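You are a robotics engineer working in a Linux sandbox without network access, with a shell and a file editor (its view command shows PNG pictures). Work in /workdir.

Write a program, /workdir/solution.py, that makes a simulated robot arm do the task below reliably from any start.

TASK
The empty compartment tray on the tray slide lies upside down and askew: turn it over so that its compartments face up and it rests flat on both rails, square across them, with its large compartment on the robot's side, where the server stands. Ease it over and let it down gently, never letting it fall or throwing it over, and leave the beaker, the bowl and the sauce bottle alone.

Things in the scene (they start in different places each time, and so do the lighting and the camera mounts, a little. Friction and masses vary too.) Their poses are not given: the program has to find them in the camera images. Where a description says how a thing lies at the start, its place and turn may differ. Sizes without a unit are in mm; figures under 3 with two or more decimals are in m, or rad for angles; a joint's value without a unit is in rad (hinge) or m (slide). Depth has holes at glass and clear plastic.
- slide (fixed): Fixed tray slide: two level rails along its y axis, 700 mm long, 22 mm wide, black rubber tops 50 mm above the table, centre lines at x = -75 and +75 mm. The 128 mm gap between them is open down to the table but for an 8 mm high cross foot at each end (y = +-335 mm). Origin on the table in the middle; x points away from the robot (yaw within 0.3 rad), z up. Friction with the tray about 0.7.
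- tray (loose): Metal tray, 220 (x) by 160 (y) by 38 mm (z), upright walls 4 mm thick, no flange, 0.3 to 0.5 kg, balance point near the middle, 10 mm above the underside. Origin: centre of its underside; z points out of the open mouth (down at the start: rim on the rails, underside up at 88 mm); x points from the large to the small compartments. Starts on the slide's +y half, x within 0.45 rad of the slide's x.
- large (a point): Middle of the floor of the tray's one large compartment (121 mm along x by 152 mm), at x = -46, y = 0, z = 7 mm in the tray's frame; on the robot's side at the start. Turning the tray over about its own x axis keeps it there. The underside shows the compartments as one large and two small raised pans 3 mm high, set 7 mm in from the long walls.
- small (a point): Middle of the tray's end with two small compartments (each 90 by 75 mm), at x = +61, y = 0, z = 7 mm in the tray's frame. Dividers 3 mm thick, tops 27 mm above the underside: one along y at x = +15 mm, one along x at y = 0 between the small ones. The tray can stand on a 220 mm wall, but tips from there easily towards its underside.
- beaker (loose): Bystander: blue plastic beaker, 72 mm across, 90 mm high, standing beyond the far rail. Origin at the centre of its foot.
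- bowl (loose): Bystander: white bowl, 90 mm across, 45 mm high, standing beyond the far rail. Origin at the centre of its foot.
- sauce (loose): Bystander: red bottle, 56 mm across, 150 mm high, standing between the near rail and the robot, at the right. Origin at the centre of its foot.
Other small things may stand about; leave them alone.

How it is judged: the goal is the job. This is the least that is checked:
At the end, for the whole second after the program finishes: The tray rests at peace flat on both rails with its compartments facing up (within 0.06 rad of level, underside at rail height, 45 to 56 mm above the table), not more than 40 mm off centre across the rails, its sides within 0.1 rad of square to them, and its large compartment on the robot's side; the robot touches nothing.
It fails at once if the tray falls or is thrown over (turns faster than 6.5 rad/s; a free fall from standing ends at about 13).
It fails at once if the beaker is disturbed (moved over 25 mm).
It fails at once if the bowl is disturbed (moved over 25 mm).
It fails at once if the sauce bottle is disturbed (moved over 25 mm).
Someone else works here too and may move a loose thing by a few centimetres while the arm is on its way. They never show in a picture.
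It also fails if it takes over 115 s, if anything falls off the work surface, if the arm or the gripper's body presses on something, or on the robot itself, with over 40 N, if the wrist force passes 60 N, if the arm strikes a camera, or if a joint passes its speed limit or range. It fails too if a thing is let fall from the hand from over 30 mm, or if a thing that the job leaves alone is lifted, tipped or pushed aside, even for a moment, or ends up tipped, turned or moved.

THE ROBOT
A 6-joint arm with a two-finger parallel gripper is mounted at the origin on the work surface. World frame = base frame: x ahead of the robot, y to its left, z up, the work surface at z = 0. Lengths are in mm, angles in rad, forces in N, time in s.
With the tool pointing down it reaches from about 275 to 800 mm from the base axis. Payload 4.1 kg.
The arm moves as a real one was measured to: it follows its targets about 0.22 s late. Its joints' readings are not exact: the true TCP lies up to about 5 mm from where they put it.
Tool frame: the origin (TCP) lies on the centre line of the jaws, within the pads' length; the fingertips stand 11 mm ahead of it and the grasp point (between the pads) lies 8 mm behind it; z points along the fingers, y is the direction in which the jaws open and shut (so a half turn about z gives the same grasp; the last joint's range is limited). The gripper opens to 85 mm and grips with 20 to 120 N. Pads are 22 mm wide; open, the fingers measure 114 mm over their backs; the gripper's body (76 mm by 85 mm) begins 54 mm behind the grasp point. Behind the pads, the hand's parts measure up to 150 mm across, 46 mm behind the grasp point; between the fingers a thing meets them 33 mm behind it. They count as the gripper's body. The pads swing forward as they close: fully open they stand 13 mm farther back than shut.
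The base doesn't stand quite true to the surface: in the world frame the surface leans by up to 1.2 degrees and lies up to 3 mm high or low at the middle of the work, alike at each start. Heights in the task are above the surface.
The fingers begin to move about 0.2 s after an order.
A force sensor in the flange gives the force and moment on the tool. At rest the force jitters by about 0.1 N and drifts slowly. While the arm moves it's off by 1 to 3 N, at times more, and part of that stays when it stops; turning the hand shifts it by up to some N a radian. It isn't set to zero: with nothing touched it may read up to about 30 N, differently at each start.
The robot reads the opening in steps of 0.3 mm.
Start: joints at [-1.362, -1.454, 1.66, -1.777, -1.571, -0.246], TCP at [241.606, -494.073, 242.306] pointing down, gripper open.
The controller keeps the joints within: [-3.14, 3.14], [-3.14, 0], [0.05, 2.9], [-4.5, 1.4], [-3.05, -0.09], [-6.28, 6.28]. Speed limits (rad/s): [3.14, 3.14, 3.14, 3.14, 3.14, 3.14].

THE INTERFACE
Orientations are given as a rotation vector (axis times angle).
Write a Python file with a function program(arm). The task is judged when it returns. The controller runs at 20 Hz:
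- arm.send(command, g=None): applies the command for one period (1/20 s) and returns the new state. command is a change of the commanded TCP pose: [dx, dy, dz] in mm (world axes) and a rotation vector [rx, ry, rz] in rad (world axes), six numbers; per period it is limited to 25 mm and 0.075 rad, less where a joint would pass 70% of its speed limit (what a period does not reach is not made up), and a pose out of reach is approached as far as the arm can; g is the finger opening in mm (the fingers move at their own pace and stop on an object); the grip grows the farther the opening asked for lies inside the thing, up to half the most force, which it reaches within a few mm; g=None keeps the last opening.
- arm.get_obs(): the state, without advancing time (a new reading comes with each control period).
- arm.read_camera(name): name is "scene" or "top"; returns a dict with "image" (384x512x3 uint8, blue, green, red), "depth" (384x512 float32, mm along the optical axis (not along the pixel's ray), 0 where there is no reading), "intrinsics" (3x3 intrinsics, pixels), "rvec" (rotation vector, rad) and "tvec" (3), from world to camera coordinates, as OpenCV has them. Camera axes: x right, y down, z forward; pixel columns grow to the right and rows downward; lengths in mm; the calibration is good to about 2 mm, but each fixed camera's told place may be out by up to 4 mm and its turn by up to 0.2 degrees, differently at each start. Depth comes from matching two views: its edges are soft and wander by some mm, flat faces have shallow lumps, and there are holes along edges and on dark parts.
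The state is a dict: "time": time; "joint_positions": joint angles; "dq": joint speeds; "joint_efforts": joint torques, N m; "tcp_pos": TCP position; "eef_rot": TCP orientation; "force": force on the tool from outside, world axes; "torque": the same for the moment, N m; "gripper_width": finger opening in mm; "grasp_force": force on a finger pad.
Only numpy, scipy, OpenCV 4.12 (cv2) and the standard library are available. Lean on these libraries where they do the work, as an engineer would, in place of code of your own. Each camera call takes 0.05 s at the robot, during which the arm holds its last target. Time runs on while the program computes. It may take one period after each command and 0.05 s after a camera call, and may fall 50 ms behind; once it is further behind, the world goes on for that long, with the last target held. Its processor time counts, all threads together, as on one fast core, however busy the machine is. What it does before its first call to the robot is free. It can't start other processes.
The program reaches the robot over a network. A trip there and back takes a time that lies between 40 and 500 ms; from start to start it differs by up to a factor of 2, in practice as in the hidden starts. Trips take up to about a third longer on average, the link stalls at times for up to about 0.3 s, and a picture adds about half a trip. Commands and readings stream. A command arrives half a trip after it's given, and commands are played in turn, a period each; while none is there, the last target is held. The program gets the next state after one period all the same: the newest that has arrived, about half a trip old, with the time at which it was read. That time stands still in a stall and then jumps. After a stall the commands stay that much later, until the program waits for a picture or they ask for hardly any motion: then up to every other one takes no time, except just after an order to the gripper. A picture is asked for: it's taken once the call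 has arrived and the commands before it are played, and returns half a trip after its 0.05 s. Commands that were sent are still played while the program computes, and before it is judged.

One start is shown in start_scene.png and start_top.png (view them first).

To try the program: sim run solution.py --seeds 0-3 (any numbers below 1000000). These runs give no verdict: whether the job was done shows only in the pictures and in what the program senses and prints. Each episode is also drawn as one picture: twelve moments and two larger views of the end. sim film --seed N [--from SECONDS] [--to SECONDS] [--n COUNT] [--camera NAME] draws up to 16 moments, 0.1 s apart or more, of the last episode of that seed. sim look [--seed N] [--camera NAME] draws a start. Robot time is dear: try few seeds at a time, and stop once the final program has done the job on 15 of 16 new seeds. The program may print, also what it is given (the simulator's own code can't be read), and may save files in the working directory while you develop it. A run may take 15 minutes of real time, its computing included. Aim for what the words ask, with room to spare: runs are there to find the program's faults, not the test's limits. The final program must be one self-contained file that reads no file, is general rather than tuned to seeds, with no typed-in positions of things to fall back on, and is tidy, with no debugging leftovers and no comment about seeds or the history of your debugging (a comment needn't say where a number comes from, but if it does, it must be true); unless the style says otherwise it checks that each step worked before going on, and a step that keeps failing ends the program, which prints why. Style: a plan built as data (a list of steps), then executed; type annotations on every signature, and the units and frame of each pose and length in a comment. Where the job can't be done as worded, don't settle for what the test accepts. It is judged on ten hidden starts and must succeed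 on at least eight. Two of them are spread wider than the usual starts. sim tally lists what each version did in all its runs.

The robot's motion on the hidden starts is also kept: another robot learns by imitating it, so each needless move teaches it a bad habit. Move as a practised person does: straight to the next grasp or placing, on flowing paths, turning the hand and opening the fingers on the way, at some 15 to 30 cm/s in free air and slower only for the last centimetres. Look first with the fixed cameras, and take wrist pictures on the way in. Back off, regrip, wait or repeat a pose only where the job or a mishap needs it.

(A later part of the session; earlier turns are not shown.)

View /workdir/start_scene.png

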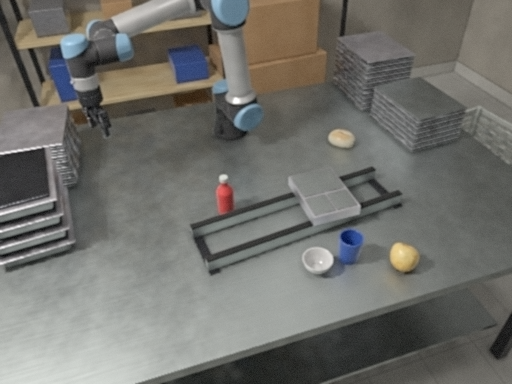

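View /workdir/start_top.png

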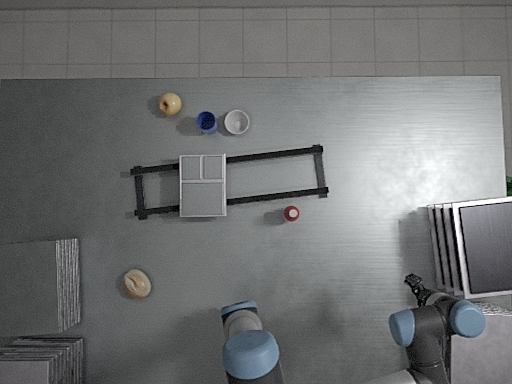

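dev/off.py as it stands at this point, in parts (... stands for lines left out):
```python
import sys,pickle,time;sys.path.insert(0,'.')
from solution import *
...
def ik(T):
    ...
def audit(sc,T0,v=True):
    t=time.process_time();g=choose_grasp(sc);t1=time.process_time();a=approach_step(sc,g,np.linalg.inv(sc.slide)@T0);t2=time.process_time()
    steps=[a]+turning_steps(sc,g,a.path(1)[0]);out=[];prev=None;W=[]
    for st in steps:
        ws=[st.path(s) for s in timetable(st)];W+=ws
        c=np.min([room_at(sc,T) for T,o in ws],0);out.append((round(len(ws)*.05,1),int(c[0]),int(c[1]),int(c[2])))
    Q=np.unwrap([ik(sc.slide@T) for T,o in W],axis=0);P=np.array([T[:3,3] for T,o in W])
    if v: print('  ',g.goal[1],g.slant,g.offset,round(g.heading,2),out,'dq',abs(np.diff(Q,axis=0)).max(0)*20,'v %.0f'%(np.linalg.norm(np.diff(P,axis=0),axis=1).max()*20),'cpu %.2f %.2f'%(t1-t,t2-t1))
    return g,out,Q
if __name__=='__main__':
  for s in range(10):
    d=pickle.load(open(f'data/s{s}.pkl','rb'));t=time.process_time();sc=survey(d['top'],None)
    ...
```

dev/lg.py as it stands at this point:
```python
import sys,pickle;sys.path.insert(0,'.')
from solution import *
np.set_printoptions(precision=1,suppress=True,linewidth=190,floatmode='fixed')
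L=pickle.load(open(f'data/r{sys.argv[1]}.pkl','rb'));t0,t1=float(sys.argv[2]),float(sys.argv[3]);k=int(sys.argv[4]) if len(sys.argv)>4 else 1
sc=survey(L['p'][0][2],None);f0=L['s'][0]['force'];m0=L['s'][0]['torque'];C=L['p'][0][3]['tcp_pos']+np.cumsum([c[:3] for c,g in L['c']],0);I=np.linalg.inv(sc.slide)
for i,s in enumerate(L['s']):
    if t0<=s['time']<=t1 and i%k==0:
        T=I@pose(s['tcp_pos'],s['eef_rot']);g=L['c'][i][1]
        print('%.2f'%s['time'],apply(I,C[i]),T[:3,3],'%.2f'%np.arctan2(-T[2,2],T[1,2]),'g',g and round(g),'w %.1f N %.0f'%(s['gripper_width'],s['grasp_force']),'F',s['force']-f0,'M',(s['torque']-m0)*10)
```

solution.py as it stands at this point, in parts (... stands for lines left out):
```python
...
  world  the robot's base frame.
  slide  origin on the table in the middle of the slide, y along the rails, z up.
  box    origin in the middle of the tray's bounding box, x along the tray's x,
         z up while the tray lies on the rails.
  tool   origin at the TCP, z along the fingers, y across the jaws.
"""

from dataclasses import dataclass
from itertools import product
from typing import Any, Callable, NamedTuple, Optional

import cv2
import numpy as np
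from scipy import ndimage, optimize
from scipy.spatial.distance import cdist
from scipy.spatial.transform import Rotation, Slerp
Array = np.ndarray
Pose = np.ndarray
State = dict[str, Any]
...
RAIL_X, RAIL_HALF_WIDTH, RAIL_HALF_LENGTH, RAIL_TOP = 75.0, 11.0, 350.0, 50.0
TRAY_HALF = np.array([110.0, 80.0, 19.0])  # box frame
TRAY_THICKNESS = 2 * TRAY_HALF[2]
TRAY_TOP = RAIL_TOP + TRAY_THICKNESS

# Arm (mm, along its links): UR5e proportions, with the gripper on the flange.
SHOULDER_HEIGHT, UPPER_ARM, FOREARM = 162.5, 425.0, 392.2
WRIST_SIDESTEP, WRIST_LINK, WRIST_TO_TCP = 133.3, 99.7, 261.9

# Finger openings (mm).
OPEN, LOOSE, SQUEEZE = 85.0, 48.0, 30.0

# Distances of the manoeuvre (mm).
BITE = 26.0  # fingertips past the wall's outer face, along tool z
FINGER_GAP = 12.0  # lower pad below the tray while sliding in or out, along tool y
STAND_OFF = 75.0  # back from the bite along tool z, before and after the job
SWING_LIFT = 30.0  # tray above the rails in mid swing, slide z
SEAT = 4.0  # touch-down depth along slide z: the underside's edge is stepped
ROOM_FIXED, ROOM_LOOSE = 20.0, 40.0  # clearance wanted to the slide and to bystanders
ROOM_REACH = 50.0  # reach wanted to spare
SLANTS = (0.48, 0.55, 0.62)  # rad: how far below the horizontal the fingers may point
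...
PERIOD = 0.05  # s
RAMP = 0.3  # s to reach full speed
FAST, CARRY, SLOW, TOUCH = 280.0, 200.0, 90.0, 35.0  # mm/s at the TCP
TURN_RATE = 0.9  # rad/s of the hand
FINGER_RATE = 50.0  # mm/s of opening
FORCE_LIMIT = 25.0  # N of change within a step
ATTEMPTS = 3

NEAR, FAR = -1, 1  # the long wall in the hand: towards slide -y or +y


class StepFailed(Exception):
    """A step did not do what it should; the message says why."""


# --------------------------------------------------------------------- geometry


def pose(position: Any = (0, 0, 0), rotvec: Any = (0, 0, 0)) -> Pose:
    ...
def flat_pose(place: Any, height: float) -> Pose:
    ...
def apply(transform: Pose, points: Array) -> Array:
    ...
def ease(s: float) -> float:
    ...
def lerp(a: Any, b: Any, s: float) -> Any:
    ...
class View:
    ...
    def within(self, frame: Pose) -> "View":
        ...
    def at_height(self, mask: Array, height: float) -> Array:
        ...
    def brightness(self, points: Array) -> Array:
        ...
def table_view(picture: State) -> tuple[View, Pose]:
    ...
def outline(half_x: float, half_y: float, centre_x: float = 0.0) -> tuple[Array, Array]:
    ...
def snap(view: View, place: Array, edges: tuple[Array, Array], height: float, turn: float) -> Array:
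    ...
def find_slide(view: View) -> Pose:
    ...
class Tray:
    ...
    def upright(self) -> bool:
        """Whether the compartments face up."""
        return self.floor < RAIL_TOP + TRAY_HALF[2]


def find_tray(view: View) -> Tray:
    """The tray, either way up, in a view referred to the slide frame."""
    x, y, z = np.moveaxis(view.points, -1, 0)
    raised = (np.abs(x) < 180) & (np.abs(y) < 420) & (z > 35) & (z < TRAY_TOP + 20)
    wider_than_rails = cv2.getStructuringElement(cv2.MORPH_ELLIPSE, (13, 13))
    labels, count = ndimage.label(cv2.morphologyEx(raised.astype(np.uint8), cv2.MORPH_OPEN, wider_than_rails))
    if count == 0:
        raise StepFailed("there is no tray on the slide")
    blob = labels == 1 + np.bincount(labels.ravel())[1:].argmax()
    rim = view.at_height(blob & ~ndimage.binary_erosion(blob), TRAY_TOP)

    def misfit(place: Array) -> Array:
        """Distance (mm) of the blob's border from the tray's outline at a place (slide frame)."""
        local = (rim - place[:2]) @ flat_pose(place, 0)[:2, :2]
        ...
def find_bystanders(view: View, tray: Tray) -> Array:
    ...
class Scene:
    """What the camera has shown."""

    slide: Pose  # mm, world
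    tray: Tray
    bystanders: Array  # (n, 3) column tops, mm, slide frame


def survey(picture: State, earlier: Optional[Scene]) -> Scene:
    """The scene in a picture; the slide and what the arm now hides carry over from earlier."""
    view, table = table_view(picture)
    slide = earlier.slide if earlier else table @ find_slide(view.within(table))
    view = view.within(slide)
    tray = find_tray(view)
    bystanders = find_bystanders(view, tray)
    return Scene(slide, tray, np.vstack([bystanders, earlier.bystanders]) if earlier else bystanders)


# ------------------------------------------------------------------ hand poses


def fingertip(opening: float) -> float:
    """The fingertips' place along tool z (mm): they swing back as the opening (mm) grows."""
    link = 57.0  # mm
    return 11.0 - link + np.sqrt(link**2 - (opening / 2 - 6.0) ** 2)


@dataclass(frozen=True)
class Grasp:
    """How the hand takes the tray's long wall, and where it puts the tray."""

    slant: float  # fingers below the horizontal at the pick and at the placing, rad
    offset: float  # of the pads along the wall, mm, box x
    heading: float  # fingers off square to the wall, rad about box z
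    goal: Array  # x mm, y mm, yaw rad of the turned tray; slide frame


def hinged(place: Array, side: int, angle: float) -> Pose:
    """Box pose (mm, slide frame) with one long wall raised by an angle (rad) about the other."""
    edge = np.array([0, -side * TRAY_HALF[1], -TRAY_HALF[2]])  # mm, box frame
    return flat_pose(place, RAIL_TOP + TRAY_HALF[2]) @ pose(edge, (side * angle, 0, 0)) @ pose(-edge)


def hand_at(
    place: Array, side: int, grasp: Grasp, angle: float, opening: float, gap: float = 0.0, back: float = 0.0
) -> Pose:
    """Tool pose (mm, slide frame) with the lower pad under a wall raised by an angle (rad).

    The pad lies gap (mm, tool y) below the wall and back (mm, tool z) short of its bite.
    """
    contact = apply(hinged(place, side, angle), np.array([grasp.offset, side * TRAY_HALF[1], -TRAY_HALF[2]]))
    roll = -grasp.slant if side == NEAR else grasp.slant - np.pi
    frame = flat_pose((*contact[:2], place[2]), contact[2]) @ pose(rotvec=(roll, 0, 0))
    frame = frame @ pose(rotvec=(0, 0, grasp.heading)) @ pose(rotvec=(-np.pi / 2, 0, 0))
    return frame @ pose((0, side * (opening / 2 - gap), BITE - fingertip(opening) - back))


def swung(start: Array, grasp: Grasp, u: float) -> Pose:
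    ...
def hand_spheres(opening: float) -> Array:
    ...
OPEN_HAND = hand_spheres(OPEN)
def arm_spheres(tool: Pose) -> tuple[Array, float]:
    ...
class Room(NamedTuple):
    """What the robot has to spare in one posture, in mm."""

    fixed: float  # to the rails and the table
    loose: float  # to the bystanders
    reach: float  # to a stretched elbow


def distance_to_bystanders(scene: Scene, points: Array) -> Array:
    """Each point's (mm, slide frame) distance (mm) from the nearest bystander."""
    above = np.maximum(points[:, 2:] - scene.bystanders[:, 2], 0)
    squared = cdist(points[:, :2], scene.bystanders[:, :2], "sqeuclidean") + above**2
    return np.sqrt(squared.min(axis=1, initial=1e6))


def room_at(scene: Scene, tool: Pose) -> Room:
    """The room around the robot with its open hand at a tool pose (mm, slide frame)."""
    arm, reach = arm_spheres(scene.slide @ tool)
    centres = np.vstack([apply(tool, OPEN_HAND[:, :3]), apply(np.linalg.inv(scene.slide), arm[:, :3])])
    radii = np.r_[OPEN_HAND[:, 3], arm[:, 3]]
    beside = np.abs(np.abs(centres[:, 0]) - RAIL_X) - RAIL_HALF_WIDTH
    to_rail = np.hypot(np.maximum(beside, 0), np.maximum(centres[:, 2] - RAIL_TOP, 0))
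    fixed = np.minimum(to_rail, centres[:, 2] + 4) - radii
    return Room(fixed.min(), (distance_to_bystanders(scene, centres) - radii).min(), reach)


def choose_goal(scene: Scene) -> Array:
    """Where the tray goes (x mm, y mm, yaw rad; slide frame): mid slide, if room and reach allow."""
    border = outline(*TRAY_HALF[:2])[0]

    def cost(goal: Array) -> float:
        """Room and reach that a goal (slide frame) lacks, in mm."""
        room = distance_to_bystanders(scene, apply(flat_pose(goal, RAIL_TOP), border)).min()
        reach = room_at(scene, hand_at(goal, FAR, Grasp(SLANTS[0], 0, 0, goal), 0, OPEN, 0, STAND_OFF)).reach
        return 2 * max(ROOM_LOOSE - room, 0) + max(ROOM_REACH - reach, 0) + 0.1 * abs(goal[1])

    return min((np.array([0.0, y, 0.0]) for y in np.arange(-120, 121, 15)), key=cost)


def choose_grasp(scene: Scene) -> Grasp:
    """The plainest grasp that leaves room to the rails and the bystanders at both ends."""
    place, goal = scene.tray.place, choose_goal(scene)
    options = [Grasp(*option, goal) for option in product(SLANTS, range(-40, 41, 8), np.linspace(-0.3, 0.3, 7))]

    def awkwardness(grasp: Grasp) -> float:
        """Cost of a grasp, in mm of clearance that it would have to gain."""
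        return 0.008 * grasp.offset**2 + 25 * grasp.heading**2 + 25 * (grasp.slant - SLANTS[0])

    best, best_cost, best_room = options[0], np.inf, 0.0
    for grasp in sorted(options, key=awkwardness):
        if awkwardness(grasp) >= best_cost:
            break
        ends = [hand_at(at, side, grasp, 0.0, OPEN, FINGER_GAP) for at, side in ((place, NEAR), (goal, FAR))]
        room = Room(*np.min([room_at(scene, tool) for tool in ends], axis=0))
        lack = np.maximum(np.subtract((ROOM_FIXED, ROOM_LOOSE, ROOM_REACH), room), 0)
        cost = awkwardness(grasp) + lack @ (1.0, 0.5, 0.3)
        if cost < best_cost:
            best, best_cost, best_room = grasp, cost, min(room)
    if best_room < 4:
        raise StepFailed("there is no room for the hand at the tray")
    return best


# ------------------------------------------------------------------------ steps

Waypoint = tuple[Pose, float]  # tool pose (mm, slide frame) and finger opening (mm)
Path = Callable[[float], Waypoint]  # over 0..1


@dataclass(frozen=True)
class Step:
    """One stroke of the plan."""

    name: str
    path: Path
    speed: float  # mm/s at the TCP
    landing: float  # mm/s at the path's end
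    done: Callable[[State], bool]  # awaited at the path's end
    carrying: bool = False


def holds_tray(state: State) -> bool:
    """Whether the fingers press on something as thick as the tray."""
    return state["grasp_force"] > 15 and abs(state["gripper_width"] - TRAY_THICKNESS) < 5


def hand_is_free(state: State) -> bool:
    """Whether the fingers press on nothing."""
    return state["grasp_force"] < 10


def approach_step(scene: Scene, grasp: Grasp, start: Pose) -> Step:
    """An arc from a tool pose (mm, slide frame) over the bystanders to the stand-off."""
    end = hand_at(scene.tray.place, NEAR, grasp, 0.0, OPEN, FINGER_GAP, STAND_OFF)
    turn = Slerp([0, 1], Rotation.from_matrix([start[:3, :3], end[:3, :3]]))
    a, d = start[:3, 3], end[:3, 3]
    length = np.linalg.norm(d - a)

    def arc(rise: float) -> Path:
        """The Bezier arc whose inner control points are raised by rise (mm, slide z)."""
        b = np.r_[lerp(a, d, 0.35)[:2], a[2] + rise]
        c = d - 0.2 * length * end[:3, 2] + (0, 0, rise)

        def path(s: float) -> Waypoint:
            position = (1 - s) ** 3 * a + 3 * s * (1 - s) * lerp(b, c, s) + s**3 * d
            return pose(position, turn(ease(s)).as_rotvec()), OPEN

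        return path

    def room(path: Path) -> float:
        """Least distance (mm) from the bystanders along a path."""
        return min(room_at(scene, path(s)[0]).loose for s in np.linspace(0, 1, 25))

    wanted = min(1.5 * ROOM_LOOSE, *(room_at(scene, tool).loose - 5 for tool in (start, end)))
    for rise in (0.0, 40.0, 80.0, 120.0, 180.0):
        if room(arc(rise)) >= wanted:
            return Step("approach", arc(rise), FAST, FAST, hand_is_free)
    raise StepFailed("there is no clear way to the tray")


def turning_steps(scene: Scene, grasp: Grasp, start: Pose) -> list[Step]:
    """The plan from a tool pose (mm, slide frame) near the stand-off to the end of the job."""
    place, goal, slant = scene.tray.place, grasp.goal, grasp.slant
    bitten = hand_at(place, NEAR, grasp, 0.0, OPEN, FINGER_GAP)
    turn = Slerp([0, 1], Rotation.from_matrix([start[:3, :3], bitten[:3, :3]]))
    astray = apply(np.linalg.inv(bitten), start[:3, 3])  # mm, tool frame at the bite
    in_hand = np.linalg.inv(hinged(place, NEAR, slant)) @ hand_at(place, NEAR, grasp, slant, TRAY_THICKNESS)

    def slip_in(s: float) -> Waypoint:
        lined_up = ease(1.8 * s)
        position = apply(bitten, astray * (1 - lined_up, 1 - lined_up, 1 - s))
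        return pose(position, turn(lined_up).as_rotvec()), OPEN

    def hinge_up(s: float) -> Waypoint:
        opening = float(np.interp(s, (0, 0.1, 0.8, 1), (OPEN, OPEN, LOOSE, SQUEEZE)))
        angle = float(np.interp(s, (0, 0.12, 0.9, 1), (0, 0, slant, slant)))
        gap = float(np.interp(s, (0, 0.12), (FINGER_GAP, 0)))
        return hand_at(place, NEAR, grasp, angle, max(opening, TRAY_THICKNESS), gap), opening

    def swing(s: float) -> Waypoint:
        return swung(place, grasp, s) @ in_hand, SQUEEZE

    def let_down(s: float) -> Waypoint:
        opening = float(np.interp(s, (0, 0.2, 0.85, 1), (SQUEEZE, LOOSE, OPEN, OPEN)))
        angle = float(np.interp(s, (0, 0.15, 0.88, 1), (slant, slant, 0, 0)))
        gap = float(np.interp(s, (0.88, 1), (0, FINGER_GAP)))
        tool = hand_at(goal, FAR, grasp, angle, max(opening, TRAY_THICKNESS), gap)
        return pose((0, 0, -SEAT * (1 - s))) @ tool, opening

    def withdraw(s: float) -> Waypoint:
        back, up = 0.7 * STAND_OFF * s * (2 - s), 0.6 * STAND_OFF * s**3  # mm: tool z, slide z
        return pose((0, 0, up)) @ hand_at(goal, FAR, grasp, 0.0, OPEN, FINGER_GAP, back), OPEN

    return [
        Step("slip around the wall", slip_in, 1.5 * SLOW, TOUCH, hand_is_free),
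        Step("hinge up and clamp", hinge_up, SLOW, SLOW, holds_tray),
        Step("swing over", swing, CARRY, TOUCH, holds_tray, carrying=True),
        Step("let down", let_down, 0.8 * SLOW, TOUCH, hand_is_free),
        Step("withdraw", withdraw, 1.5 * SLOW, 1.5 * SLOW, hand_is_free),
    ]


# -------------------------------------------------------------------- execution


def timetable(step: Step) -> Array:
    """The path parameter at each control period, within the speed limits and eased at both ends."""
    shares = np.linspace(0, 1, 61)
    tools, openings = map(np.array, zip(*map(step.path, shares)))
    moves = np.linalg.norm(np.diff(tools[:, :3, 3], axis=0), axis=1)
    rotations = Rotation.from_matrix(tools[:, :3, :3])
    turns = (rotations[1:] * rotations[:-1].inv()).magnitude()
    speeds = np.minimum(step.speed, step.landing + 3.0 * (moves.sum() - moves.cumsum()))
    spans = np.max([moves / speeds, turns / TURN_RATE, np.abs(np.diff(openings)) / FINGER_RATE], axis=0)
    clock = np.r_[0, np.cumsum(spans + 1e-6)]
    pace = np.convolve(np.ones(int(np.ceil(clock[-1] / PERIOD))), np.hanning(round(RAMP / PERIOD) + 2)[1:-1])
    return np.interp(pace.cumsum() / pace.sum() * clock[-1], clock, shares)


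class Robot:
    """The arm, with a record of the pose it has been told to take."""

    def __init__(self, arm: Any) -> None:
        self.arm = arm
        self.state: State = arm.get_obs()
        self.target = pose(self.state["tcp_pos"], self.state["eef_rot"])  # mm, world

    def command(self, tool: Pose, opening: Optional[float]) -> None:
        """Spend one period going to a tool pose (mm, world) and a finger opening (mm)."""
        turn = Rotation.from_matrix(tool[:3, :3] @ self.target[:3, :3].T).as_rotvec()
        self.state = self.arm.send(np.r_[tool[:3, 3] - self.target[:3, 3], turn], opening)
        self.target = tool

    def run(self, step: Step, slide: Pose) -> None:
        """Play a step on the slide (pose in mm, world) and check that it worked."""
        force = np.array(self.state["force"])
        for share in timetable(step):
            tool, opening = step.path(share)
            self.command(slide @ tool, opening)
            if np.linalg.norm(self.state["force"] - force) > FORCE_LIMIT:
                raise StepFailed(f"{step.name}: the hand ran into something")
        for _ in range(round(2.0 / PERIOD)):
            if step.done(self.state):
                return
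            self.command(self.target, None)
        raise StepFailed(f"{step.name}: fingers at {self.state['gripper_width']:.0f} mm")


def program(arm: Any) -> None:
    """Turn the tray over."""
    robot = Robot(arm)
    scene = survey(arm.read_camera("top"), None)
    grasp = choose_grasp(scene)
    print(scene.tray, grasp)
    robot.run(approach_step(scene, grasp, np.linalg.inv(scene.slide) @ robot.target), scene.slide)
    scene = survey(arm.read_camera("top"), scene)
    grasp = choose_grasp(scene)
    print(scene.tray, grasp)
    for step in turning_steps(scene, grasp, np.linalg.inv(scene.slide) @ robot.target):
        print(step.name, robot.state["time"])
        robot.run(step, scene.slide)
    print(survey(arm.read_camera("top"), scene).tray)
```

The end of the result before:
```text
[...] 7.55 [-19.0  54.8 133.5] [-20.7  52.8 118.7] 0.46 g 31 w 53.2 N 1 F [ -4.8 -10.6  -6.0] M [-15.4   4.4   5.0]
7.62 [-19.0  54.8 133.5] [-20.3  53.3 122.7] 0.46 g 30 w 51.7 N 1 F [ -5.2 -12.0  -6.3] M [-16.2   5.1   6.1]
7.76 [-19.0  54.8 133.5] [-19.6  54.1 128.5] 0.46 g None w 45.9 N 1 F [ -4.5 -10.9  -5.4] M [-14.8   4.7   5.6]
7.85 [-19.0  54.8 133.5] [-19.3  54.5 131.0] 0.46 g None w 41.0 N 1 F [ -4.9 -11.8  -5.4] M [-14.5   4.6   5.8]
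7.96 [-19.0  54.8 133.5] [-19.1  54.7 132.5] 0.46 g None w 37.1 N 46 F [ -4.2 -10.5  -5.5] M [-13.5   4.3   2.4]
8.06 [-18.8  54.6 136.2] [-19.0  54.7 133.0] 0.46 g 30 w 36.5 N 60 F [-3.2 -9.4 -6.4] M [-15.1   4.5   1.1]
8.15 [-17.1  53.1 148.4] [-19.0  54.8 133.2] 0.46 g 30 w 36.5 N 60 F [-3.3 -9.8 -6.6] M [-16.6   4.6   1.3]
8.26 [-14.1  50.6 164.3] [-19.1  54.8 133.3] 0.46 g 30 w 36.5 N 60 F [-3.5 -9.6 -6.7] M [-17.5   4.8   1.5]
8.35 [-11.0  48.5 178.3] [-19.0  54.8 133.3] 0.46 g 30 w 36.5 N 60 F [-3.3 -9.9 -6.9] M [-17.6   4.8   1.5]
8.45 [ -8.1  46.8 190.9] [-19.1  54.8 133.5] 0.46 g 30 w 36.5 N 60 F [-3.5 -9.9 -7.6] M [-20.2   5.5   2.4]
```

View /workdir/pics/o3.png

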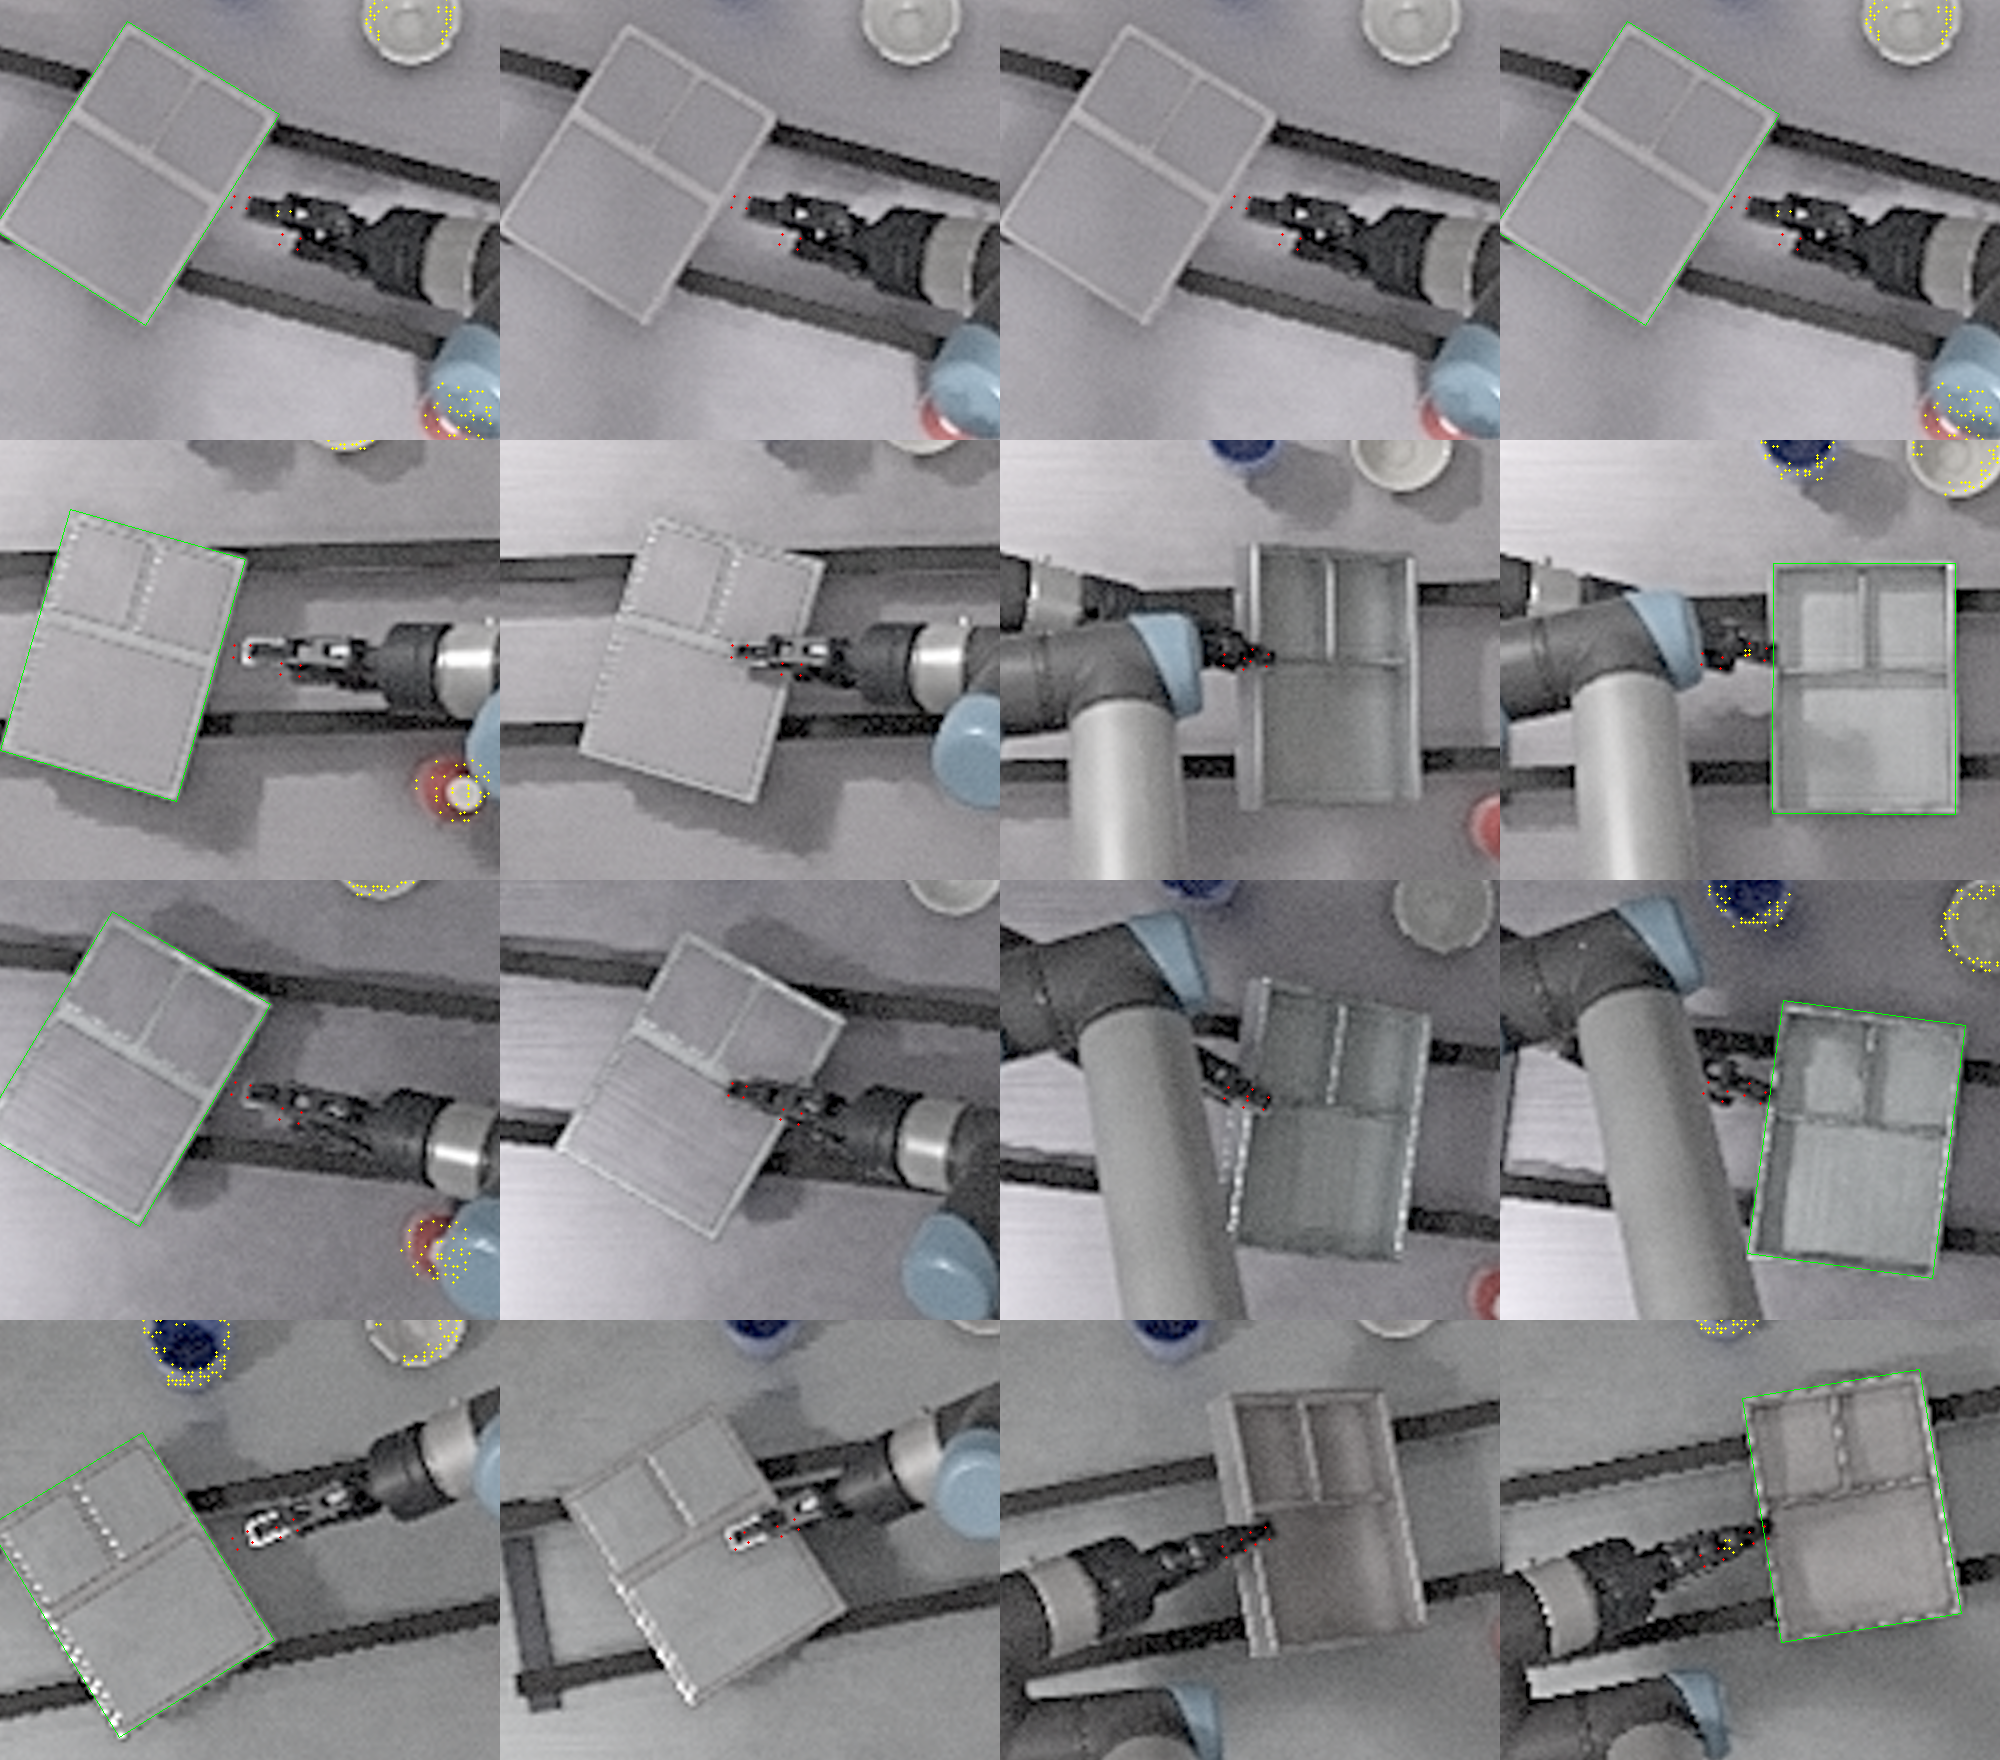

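```bash
cd /workdir; python3 - <<'E'
s=open('solution.py').read()

def between(s,a,b,new):
    i=s.index(a); j=s.index(b,i) if b else len(s); return s[:i]+new+s[j:]

s=between(s,'# Finger openings','class StepFailed','''# Spheres that cover the open hand: x, y, z, radius (mm, tool frame).
FINGER = [(5, 47, -7, 6), (5, 51, -24, 7), (14, 51, -47, 7), (7, 67, -53, 8), (7, 65, -75, 9), (7, 63, -93, 9)]
HAND = np.array(
    [(i * x, j * y, z, radius) for x, y, z, radius in FINGER for i in (-1, 1) for j in (-1, 1)]
    + [(0, 0, z, 44) for z in np.linspace(-95, -WRIST_TO_TCP - 20, 6)]
)

# Finger openings (mm). The grip on the tray fades between TIGHT and SLACK.
OPEN, LOOSE, SLACK, TIGHT, SQUEEZE = 85.0, 48.0, 42.0, 35.0, 31.0

# The manoeuvre (mm unless noted).
BITE = 26.0  # fingertips past the wall's outer face, along tool z
STAND_OFF = 85.0  # back from the bite along tool z, for the second look
WITHDRAW_BACK, WITHDRAW_UP = 55.0, 45.0  # along tool z and slide z, after the job
SWING_LIFT = 30.0  # added to the tray's height in mid swing, slide z
HOVER = 18.0  # hand above its nominal landing when the grip starts to ease, slide z
SLANT = 0.48  # rad: fingers below the horizontal, where there is room for it
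ROOM_FIXED, ROOM_LOOSE, ROOM_REACH = 22.0, 40.0, 50.0  # wanted to spare, see Room

# Pace.
PERIOD = 0.05  # s
RAMP = 0.3  # s to reach full speed
FAST, CARRY, CLOSE_IN, HINGE, TOUCH = 280.0, 200.0, 150.0, 80.0, 25.0  # mm/s at the TCP
TURN_RATE = 0.9  # rad/s of the hand
FINGER_RATE, LET_GO_RATE = 50.0, 9.0  # mm/s of opening
ATTEMPTS = 3

NEAR, FAR = -1, 1  # which long wall is in the hand: the one towards slide -y or +y


''')

s=s.replace('''        return self.floor < RAIL_TOP + TRAY_HALF[2]
''','''        return self.floor < RAIL_TOP + TRAY_HALF[2]

    @property
    def side(self) -> int:
        """The wall to take: turning the tray over carries the hand from NEAR to FAR."""
        return FAR if self.upright else NEAR

    def fault(self) -> Optional[str]:
        """What keeps the job from being done, if anything."""
        if not self.upright:
            return "the tray lies upside down"
        if self.lean > 0.1:
            return "the tray does not lie flat"
        if abs(self.place[2]) > 0.07 or abs(self.place[0]) > 28:
            return f"the tray is {self.place[2]:.2f} rad off square and {self.place[0]:.0f} mm off centre"
        return None
''')

s=between(s,'def survey','# ------------------------------------------------------------------ hand poses','''def survey(picture: State, tool: Pose, earlier: Optional[Scene]) -> Scene:
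    """The scene in a picture taken at a tool pose (mm, world).

    The slide, and the bystanders that the arm may now hide, carry over from an earlier scene.
    """
    view, table = table_view(picture)
    slide = earlier.slide if earlier else table @ find_slide(view.within(table))
    view = view.within(slide)
    tray = find_tray(view)
    tops = find_bystanders(view, tray)
    robot = robot_spheres(slide, np.linalg.inv(slide) @ tool)[0]
    tops = tops[np.all(cdist(tops[:, :2], robot[:, :2]) > robot[:, 3] + 35, axis=1)]
    return Scene(slide, tray, np.vstack([tops, earlier.bystanders]) if earlier else tops)


''')

s=between(s,'    goal: Array  # x mm','def hinged','''    goal: Array  # x mm, y mm, yaw rad of the turned tray; slide frame

    @property
    def gap(self) -> float:
        """The lower pad's distance (mm, tool y) from the flat tray as the open hand slips in or out."""
        taken_by_tray = TRAY_THICKNESS / np.cos(self.slant) + BITE * np.tan(self.slant)
        return 0.4 * (OPEN - taken_by_tray)

    def roll(self, side: int) -> float:
        """The fingers' direction (rad) at a wall, turning from slide +y down and on towards -y."""
        return self.slant if side == NEAR else np.pi - self.slant


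''')

s=between(s,'def hand_at','def distance_to_bystanders','''def hand_at(place: Array, side: int, grasp: Grasp, angle: float, opening: float, gap: float = 0.0) -> Pose:
    """Tool pose (mm, slide frame) with the lower pad under a wall raised by an angle (rad).

    The tray's place is in the slide frame; the pad lies gap (mm, tool y) below the wall.
    """
    contact = apply(hinged(place, side, angle), np.array([grasp.offset, side * TRAY_HALF[1], -TRAY_HALF[2]]))
    frame = flat_pose((*contact[:2], place[2]), contact[2]) @ pose(rotvec=(-grasp.roll(side), 0, 0))
    frame = frame @ pose(rotvec=(0, 0, grasp.heading)) @ pose(rotvec=(-np.pi / 2, 0, 0))
    opening = max(opening, TRAY_THICKNESS)
    return frame @ pose((0, side * (opening / 2 - gap), BITE - fingertip(opening)))


def hand_around(place: Array, side: int, grasp: Grasp, back: float = 0.0) -> Pose:
    """Tool pose (mm, slide frame) open around a wall of the flat tray, or back (mm, tool z) from there."""
    return hand_at(place, side, grasp, 0.0, OPEN, grasp.gap) @ pose((0, 0, -back))


def swung(tray: Tray, grasp: Grasp, share: float) -> Pose:
    """Box pose (mm, slide frame) a share of the way from the clamped tray to its landing at the goal.

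    The frame rolls with the hand: it is upside down whenever the hand is on the FAR side.
    """
    first = hinged(tray.place, tray.side, grasp.slant)[:3, 3]
    last = hinged(grasp.goal, FAR, grasp.slant)[:3, 3]
    along, squared = ease(share), ease(1.4 * share)
    roll = lerp(grasp.roll(tray.side), grasp.roll(FAR), along)
    place = lerp(first[0], last[0], squared), lerp(first[1], last[1], along), lerp(tray.place[2], grasp.goal[2], squared)
    height = first[2] + TRAY_HALF[1] * (np.sin(roll) - np.sin(grasp.slant)) + SWING_LIFT * np.sin(np.pi * share)
    return flat_pose(place, height) @ pose(rotvec=(-roll, 0, 0))


# -------------------------------------------------------------------- clearance


def robot_spheres(slide: Pose, tool: Pose) -> tuple[Array, float]:
    """Spheres (x, y, z, radius; mm, slide frame) on the open hand, the wrist and the forearm.

    The slide's pose is in the world, the tool's in the slide frame. Also gives the
    reach (mm) that the arm has to spare.
    """
    tcp, fingers = (slide @ tool)[:3, 3], (slide @ tool)[:3, 2]  # world, as is the chain below
    wrist = tcp - WRIST_TO_TCP * fingers
    pan = np.arctan2(wrist[1], wrist[0]) - np.arcsin(min(1.0, WRIST_SIDESTEP / np.hypot(*wrist[:2])))
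    out, side = np.array([np.cos(pan), np.sin(pan), 0]), np.array([-np.sin(pan), np.cos(pan), 0])
    link = np.cross(fingers, side)
    link /= np.linalg.norm(link)
    first_wrist = wrist - WRIST_LINK * link
    forearm_end = first_wrist - WRIST_SIDESTEP * side
    reach, rise = forearm_end @ out, forearm_end[2] - SHOULDER_HEIGHT
    span = np.hypot(reach, rise)
    bend = np.arccos(min(1.0, (UPPER_ARM**2 + span**2 - FOREARM**2) / (2 * UPPER_ARM * span)))
    pitch = np.arctan2(rise, reach) + bend
    elbow = UPPER_ARM * np.cos(pitch) * out + (0, 0, SHOULDER_HEIGHT + UPPER_ARM * np.sin(pitch))
    links = [(wrist + 15 * link, first_wrist - 15 * link), (first_wrist, forearm_end - 20 * side), (forearm_end, elbow)]
    arm = apply(np.linalg.inv(slide), np.vstack([lerp(a, b, np.arange(7)[:, None] / 6) for a, b in links]))
    centres, radii = np.vstack([apply(tool, HAND[:, :3]), arm]), np.r_[HAND[:, 3], np.full(len(arm), 44.0)]
    return np.c_[centres, radii], UPPER_ARM + FOREARM - span


class Room(NamedTuple):
    """What the robot has to spare in one posture, in mm."""

    fixed: float  # to the rails and the table
    loose: float  # to the bystanders
    reach: float  # to a stretched elbow


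''')

s=between(s,'def room_at',None,'''def room_at(scene: Scene, tool: Pose) -> Room:
    """The room around the robot with its open hand at a tool pose (mm, slide frame)."""
    spheres, reach = robot_spheres(scene.slide, tool)
    x, _, z, radii = spheres.T
    beside = np.abs(np.abs(x) - RAIL_X) - RAIL_HALF_WIDTH
    to_rail = np.hypot(np.maximum(beside, 0), np.maximum(z - RAIL_TOP, 0))
    loose = distance_to_bystanders(scene, spheres[:, :3]) - radii
    return Room((np.minimum(to_rail, z) - radii).min(), loose.min(), reach)


def choose_goal(scene: Scene) -> float:
    """Where along the slide the tray goes (mm, slide y): the middle, if room and reach allow."""
    border = outline(*TRAY_HALF[:2])[0]

    def cost(y: float) -> float:
        """The room and reach (mm) lacking with the tray at y (mm, slide frame)."""
        goal = np.array([0.0, y, 0.0])
        room = distance_to_bystanders(scene, apply(flat_pose(goal, RAIL_TOP), border)).min()
        reach = room_at(scene, hand_around(goal, FAR, Grasp(SLANT, 0, 0, goal), STAND_OFF)).reach
        return 2 * max(ROOM_LOOSE - room, 0) + max(ROOM_REACH - reach, 0) + 0.1 * abs(y)

    return min(np.arange(-120.0, 121.0, 15.0), key=cost)


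def choose_grasp(scene: Scene) -> Grasp:
    """The plainest grasp that leaves room to the rails and the bystanders at both ends."""
    tray, goal_y = scene.tray, choose_goal(scene)
    limits = np.array([0.14, 45.0, 0.4, 18.0])  # extra slant rad, offset mm, heading rad, goal's slide x mm
    prices = np.array([4.0, 12.0, 4.0, 8.0])  # mm of room that each must gain at its limit

    def grasp_for(shares: Array) -> Grasp:
        """The grasp that uses these shares of the limits."""
        slant, offset, heading, goal_x = shares * limits
        return Grasp(SLANT + slant, offset, heading, np.array([goal_x, goal_y, 0.0]))

    def rooms(grasp: Grasp) -> Array:
        """The Room (mm) at the pick and at the withdrawal, as two rows."""
        ends = hand_around(tray.place, tray.side, grasp), hand_around(grasp.goal, FAR, grasp, WITHDRAW_BACK / 2)
        return np.array([room_at(scene, tool) for tool in ends])

    def cost(shares: Array) -> float:
        """Awkwardness plus lack of room (mm); the lack counts more the larger it is."""
        lack = np.maximum((ROOM_FIXED, ROOM_LOOSE, ROOM_REACH) - rooms(grasp_for(shares)), 0)
        return float(prices @ shares**2 + np.sum(lack**2 * (0.08, 0.025, 0.01)))

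    wall_x = tray.place[0] - tray.side * TRAY_HALF[1] * np.sin(tray.place[2])  # mm, slide frame
    guess = np.clip([0.0, -0.5 * wall_x, 0.5 * tray.side * tray.place[2], 0.0] / limits, -0.7, 0.7)
    options = {"initial_simplex": np.vstack([guess, guess + 0.3 * np.eye(4)]), "maxfev": 70}
    best = optimize.minimize(cost, guess, method="Nelder-Mead", bounds=[(0, 1)] + [(-1, 1)] * 3, options=options)
    grasp = grasp_for(best.x)
    if rooms(grasp).min() < 3:
        raise StepFailed("there is no room for the hand at the tray")
    return grasp


# ------------------------------------------------------------------------ steps

Waypoint = tuple[Pose, float]  # tool pose (mm, slide frame) and finger opening (mm)
Path = Callable[[float], Waypoint]  # over 0..1


@dataclass(frozen=True)
class Step:
    """One stroke of a plan."""

    name: str
    path: Path
    speed: float  # mm/s at the TCP
    end_speed: float  # mm/s at the TCP, as the path's end comes near
    holding: bool = False  # whether the tray must be in the fingers at the end
    reversible: bool = False  # whether a failure can be undone by retracing the way
    jolt: float = 20.0  # N of change within half a second that counts as a collision


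def approach_step(scene: Scene, grasp: Grasp, start: Pose) -> Step:
    """An arc from a tool pose (mm, slide frame) over the bystanders to the stand-off."""
    end = hand_around(scene.tray.place, scene.tray.side, grasp, STAND_OFF)
    turn = Slerp([0, 1], Rotation.from_matrix([start[:3, :3], end[:3, :3]]))
    a, d = start[:3, 3], end[:3, 3]  # mm, slide frame

    def arc(rise: float) -> Path:
        """The Bezier arc whose inner control points are raised by rise (mm, slide z)."""
        b = np.r_[lerp(a, d, 0.35)[:2], a[2] + rise]
        c = d - 0.2 * np.linalg.norm(d - a) * end[:3, 2] + (0, 0, rise)

        def path(s: float) -> Waypoint:
            position = (1 - s) ** 3 * a + 3 * s * (1 - s) * lerp(b, c, s) + s**3 * d
            return pose(position, turn(ease(s)).as_rotvec()), OPEN

        return path

    wanted = min(1.5 * ROOM_LOOSE, *(room_at(scene, tool).loose - 5 for tool in (start, end)))
    for path in map(arc, (0.0, 40.0, 80.0, 120.0, 180.0)):
        if all(room_at(scene, path(s)[0]).loose >= wanted for s in np.linspace(0, 1, 25)):
            return Step("approach", path, FAST, FAST)
    raise StepFailed("there is no clear way to the tray")


def turning_steps(scene: Scene, grasp: Grasp, start: Pose) -> list[Step]:
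    """The plan from a tool pose (mm, slide frame) near the stand-off to the end of the job.

    A tray that already faces up is taken the same way and only set square.
    """
    tray, goal, slant = scene.tray, grasp.goal, grasp.slant
    around = hand_around(tray.place, tray.side, grasp)
    turn = Slerp([0, 1], Rotation.from_matrix([start[:3, :3], around[:3, :3]]))
    astray = apply(np.linalg.inv(around), start[:3, 3])  # mm, tool frame at the bite
    in_hand = np.linalg.inv(swung(tray, grasp, 0.0)) @ hand_at(tray.place, tray.side, grasp, slant, SQUEEZE)
    hover = HOVER / 3 if tray.upright else HOVER  # without a turn, height errors at both ends cancel

    def slip_in(s: float) -> Waypoint:
        lined_up = ease(1.8 * s)
        position = apply(around, astray * (1 - lined_up, 1 - lined_up, 1 - s))
        return pose(position, turn(lined_up).as_rotvec()), OPEN

    def hinge_up(s: float) -> Waypoint:
        opening = np.interp(s, (0.1, 0.8, 1), (OPEN, LOOSE, SQUEEZE))
        angle = np.interp(s, (0.12, 0.9), (0, slant))
        gap = np.interp(s, (0, 0.12), (grasp.gap, 0))
        return hand_at(tray.place, tray.side, grasp, angle, opening, gap), opening

    def swing(s: float) -> Waypoint:
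        return pose((0, 0, hover * ease(s))) @ swung(tray, grasp, s) @ in_hand, SQUEEZE

    def let_down(s: float) -> Waypoint:
        opening = np.interp(s, (0, 0.05, 0.3, 0.8), (SQUEEZE, TIGHT, SLACK, OPEN))
        angle = np.interp(s, (0.3, 0.9), (slant, 0))
        gap = np.interp(s, (0.9, 1), (0, grasp.gap))
        raised = np.interp(s, (0, 0.3, 0.8), (hover, hover / 2, 0))
        return pose((0, 0, raised)) @ hand_at(goal, FAR, grasp, angle, opening, gap), opening

    def withdraw(s: float) -> Waypoint:
        return pose((0, 0, WITHDRAW_UP * s**3)) @ hand_around(goal, FAR, grasp, WITHDRAW_BACK * s * (2 - s)), OPEN

    return [
        Step("slip around the wall", slip_in, CLOSE_IN, 2 * TOUCH, reversible=True),
        Step("hinge up and clamp", hinge_up, HINGE, HINGE, holding=True, reversible=True),
        Step("swing over", swing, CARRY, TOUCH, holding=True, jolt=35.0),
        Step("let down", let_down, HINGE, TOUCH, jolt=45.0),
        Step("withdraw", withdraw, CLOSE_IN, CLOSE_IN),
    ]


def way_back(step: Step, reached: float) -> Step:
    """The step that retraces another one from the share of its path that was reached."""
    return Step(f"undo '{step.name}'", lambda s: step.path(reached * (1 - s)), HINGE, TOUCH, jolt=np.inf)


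# -------------------------------------------------------------------- execution


def timetable(step: Step) -> Array:
    """The path parameter at each control period, within the speed limits and eased at both ends."""
    shares = np.linspace(0, 1, 61)
    tools, openings = map(np.array, zip(*map(step.path, shares)))
    moves = np.linalg.norm(np.diff(tools[:, :3, 3], axis=0), axis=1)
    rotations = Rotation.from_matrix(tools[:, :3, :3])
    turns = (rotations[1:] * rotations[:-1].inv()).magnitude()
    speeds = np.minimum(step.speed, step.end_speed + 2.5 * (moves.sum() - moves.cumsum()))
    letting_go = np.diff(np.clip(openings, TIGHT, SLACK)) / LET_GO_RATE
    spans = np.max([moves / speeds, turns / TURN_RATE, np.abs(np.diff(openings)) / FINGER_RATE, letting_go], axis=0)
    clock = np.r_[0, np.cumsum(spans + 1e-6)]
    pace = np.convolve(np.ones(int(np.ceil(clock[-1] / PERIOD))), np.hanning(round(RAMP / PERIOD) + 2)[1:-1])
    return np.interp(pace.cumsum() / pace.sum() * clock[-1], clock, shares)


class Robot:
    """The arm, with a record of what it has been told."""

    def __init__(self, arm: Any) -> None:
        self.arm = arm
        self.state: State = arm.get_obs()
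        self.target = pose(self.state["tcp_pos"], self.state["eef_rot"])  # mm, world
        self.forces: deque[Array] = deque(maxlen=round(0.5 / PERIOD))  # N, world
        self.reached = 0.0  # share of the latest step's path

    def look(self, earlier: Optional[Scene]) -> Scene:
        """Survey the scene with the top camera, trying again if a picture makes no sense."""
        for _ in range(ATTEMPTS - 1):
            with suppress(StepFailed):
                return survey(self.arm.read_camera("top"), self.target, earlier)
        return survey(self.arm.read_camera("top"), self.target, earlier)

    def tool_in(self, scene: Scene) -> Pose:
        """The commanded tool pose (mm, slide frame)."""
        return np.linalg.inv(scene.slide) @ self.target

    def command(self, tool: Pose, opening: Optional[float]) -> None:
        """Spend one period going to a tool pose (mm, world) and a finger opening (mm)."""
        turn = Rotation.from_matrix(tool[:3, :3] @ self.target[:3, :3].T).as_rotvec()
        self.state = self.arm.send(np.r_[tool[:3, 3] - self.target[:3, 3], turn], opening)
        self.target = tool
        self.forces.append(np.array(self.state["force"]))

    def fingers_as_wanted(self, holding: bool) -> bool:
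        """Whether the fingers press on something as thick as the tray, or else on nothing."""
        if holding:
            return self.state["grasp_force"] > 20 and abs(self.state["gripper_width"] - TRAY_THICKNESS) < 4
        return self.state["grasp_force"] < 10

    def run(self, step: Step, scene: Scene) -> None:
        """Play a step, watching the wrist force, and check the fingers at its end."""
        self.forces.clear()
        for self.reached in timetable(step):
            tool, opening = step.path(self.reached)
            self.command(scene.slide @ tool, float(opening))
            if np.linalg.norm(self.forces[-1] - self.forces[0]) > step.jolt:
                raise StepFailed(f"{step.name}: the hand ran into something")
        for _ in range(round(1.5 / PERIOD)):
            if self.fingers_as_wanted(step.holding):
                return
            self.command(self.target, None)
        width, force = self.state["gripper_width"], self.state["grasp_force"]
        raise StepFailed(f"{step.name}: the fingers ended {width:.0f} mm apart, pressing with {force:.0f} N")

    def execute(self, plan: list[Step], scene: Scene) -> None:
        """Run a plan; if a reversible step fails, retrace the way to the plan's start."""
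        for index, step in enumerate(plan):
            try:
                self.run(step, scene)
            except StepFailed as failure:
                if not step.reversible:
                    raise
                print(f"Backing out: {failure}")
                for undo in [way_back(step, self.reached)] + [way_back(done, 1.0) for done in plan[:index][::-1]]:
                    self.run(undo, scene)
                return


def program(arm: Any) -> None:
    """Turn the tray over and leave it square on the rails."""
    robot = Robot(arm)
    try:
        scene = robot.look(None)
        robot.execute([approach_step(scene, choose_grasp(scene), robot.tool_in(scene))], scene)
        scene = robot.look(scene)  # the tray may have been moved meanwhile
        for _ in range(ATTEMPTS):
            robot.execute(turning_steps(scene, choose_grasp(scene), robot.tool_in(scene)), scene)
            scene = robot.look(scene)
            if scene.tray.fault() is None:
                x, _, yaw = scene.tray.place
                print(f"Done: the tray faces up, {x:.0f} mm off centre and {yaw:.3f} rad off square.")
                return
            print(f"Not done yet: {scene.tray.fault()}")
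        raise StepFailed(f"after {ATTEMPTS} attempts {scene.tray.fault()}")
    except StepFailed as failure:
        print(f"Stopped: {failure}")
''')
s=s.replace("from dataclasses import","from collections import deque\nfrom contextlib import suppress\nfrom dataclasses import")
open('solution.py','w').write(s)
o=open('dev/off.py').read()
o=o.replace("survey(d['top'],None)","survey(d['top'],pose(d['obs']['tcp_pos'],d['obs']['eef_rot']),None)").replace("g.goal[1],g.slant,g.offset","g.goal[:2].round(),round(g.slant,2),round(g.offset)")
open('dev/off.py','w').write(o)
o=open('dev/lg.py').read().replace("survey(L['p'][0][2],None)","survey(L['p'][0][2],pose(L['p'][0][3]['tcp_pos'],L['p'][0][3]['eef_rot']),None)");open('dev/lg.py','w').write(o)
E
OMP_NUM_THREADS=1 python3 dev/off.py | grep -v Tray
cat > dev/syn.py <<'E'
import sys;sys.path.insert(0,'.');sys.path.insert(0,'dev')
from off import *
rng=np.random.default_rng(0);T0=pose((241.6,-494,242.3),(-2.665,1.6634,0))
def disc(c,r,h):
    g=np.mgrid[-r:r+1:10,-r:r+1:10].reshape(2,-1).T;g=g[np.hypot(*g.T)<=r];return np.c_[g+c,np.full(len(g),h)]
R=[];bad=0
for i in range(150):
    sl=flat_pose((rng.uniform(430,660),rng.uniform(-180,180),rng.uniform(-.33,.33)),0)
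    pl=np.array([rng.uniform(-18,18),rng.uniform(85,170),rng.uniform(-.47,.47)])
    if i%3==0: a=rng.uniform(0,6.3);pl[:2]+=30*np.array([np.cos(a),np.sin(a)])
    c=(rng.uniform(-150,-130),rng.uniform(-250,-165))
    by=np.vstack([disc(c,30,125),disc(c,15,155),disc((rng.uniform(195,220),rng.uniform(30,140)),36,90)])
    sc=Scene(sl,Tray(pl,88,0),by)
    try:
        g,o,Q=audit(sc,T0,False);o=np.array(o);r=(o[:,1].min(),o[:,2].min(),o[:,3].min(),abs(np.diff(Q,axis=0)).max()*20,Q[:,4].min(),Q[:,4].max(),Q[:,3].min());R.append(r)
        if r[0]<9 or r[1]<20 or r[2]<15 or r[3]>1.8: print(i,sl[:2,3].round(),np.arctan2(sl[1,0],sl[0,0]).round(2),pl.round(2),np.round(r,1),round(g.slant,2),round(g.offset),round(g.heading,2),g.goal.round())
    except StepFailed as e: print(i,'FAIL',e,sl[:2,3].round(),pl.round(2))
print(np.percentile(R,[0,5,50,95,100],axis=0))
E
OMP_NUM_THREADS=1 python3 dev/syn.py
```

```text
   [-0.  0.] 0.49 -7 -0.1 [(2.3, 23, 81, 252), (1.0, 18, 73, 263), (1.5, 19, 73, 288), (3.2, 52, 137, 281), (2.5, 19, 167, 311), (0.9, 20, 167, 285)] dq [0.407 0.64  0.239 0.672 0.935 0.911] v 278 cpu 0.10 0.02
   [0. 0.] 0.48 0 0.0 [(2.9, 30, 62, 265), (1.0, 20, 57, 350), (1.5, 20, 57, 375), (3.2, 55, 116, 305), (2.5, 20, 174, 343), (0.9, 20, 165, 314)] dq [0.486 0.561 0.311 0.645 0.897 0.84 ] v 278 cpu 0.14 0.05
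   [-3.  0.] 0.51 15 0.21 [(2.2, 22, 70, 265), (1.0, 18, 50, 458), (1.5, 19, 50, 468), (3.2, 57, 119, 259), (2.5, 20, 129, 272), (0.9, 20, 129, 239)] dq [0.434 0.421 0.602 0.639 0.803 0.781] v 275 cpu 0.10 0.02
   [-4.  0.] 0.5 17 0.2 [(2.7, 24, 62, 214), (1.0, 18, 60, 299), (1.5, 19, 61, 325), (3.2, 55, 102, 225), (2.5, 19, 143, 277), (0.9, 20, 143, 250)] dq [0.41  0.368 0.38  0.62  0.831 0.748] v 275 cpu 0.13 0.05
   [-0.  0.] 0.51 1 0.28 [(2.7, 34, 68, 265), (1.0, 20, 38, 337), (1.5, 20, 38, 342), (3.2, 58, 110, 82), (2.5, 20, 115, 83), (0.9, 20, 115, 46)] dq [0.349 0.432 0.651 0.68  0.818 0.756] v 278 cpu 0.08 0.02
   [-12.   0.] 0.57 28 0.22 [(2.5, 25, 50, 265), (1.0, 14, 48, 472), (1.6, 15, 48, 475), (3.1, 65, 111, 237), (2.6, 19, 120, 239), (0.9, 18, 120, 205)] dq [0.455 0.438 0.678 0.857 0.795 0.758] v 280 cpu 0.13 0.04
   [0. 0.] 0.49 0 -0.0 [(2.6, 37, 60, 265), (1.0, 20, 44, 383), (1.5, 20, 44, 396), (3.2, 64, 113, 267), (2.5, 20, 171, 283), (0.9, 20, 171, 252)] dq [0.431 0.486 0.364 0.672 0.889 0.691] v 278 cpu 0.12 0.04
   [-0.  0.] 0.48 -6 -0.09 [(2.6, 20, 67, 210), (1.0, 17, 85, 222), (1.5, 19, 85, 250), (3.2, 53, 145, 250), (2.5, 19, 170, 284), (0.9, 20, 170, 258)] dq [0.394 0.652 0.271 0.777 0.936 0.94 ] v 278 cpu 0.13 0.02
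   [-0.  0.] 0.49 0 -0.0 [(3.1, 42, 63, 265), (1.0, 20, 40, 309), (1.5, 20, 40, 324), (3.2, 66, 110, 222), (2.5, 20, 154, 230), (0.9, 20, 154, 201)] dq [0.415 0.456 0.311 0.647 0.902 0.758] v 280 cpu 0.09 0.02
   [7. 0.] 0.54 -18 -0.24 [(2.8, 26, 74, 119), (1.0, 17, 77, 134), (1.6, 18, 77, 174), (3.1, 61, 147, 174), (2.5, 20, 172, 368), (0.9, 20, 172, 370)] dq [0.385 0.691 0.459 1.083 0.953 0.765] v 279 cpu 0.09 0.02
[-1.36  -1.454  1.659 -1.776 -1.571  0.244] [-1.36  -1.51   1.097 -3.257 -2.535  0.182] [ 0.142 -0.779  2.014 -0.988 -0.839  1.261]
98 [ 472. -153.] 0.28 [-12.65  93.06   0.44] [ 18.   65.  135.    1.8  -2.4  -1.2  -4. ] 0.5 -13 -0.2 [1. 0. 0.]
103 [644. 108.] -0.07 [ 12.9  123.85  -0.35] [20.  36.  14.   0.8 -2.3 -0.6 -2. ] 0.56 -1 0.34 [-1.  0.  0.]
133 [583. 144.] -0.16 [17.76 88.22 -0.36] [20.  40.  13.   0.9 -2.1 -0.5 -2.1] 0.52 -5 0.4 [-1.  0.  0.]
[[ 10.     32.     13.      0.793  -2.661  -1.217  -3.959]
 [ 13.45   37.     42.      0.812  -2.658  -0.974  -2.94 ]
 [ 18.     60.    183.      0.899  -2.569  -0.669  -2.073]
 [ 20.     79.55  265.      1.071  -2.245  -0.515  -1.777]
 [ 20.     89.    265.      1.806  -2.046  -0.486  -1.776]]
```

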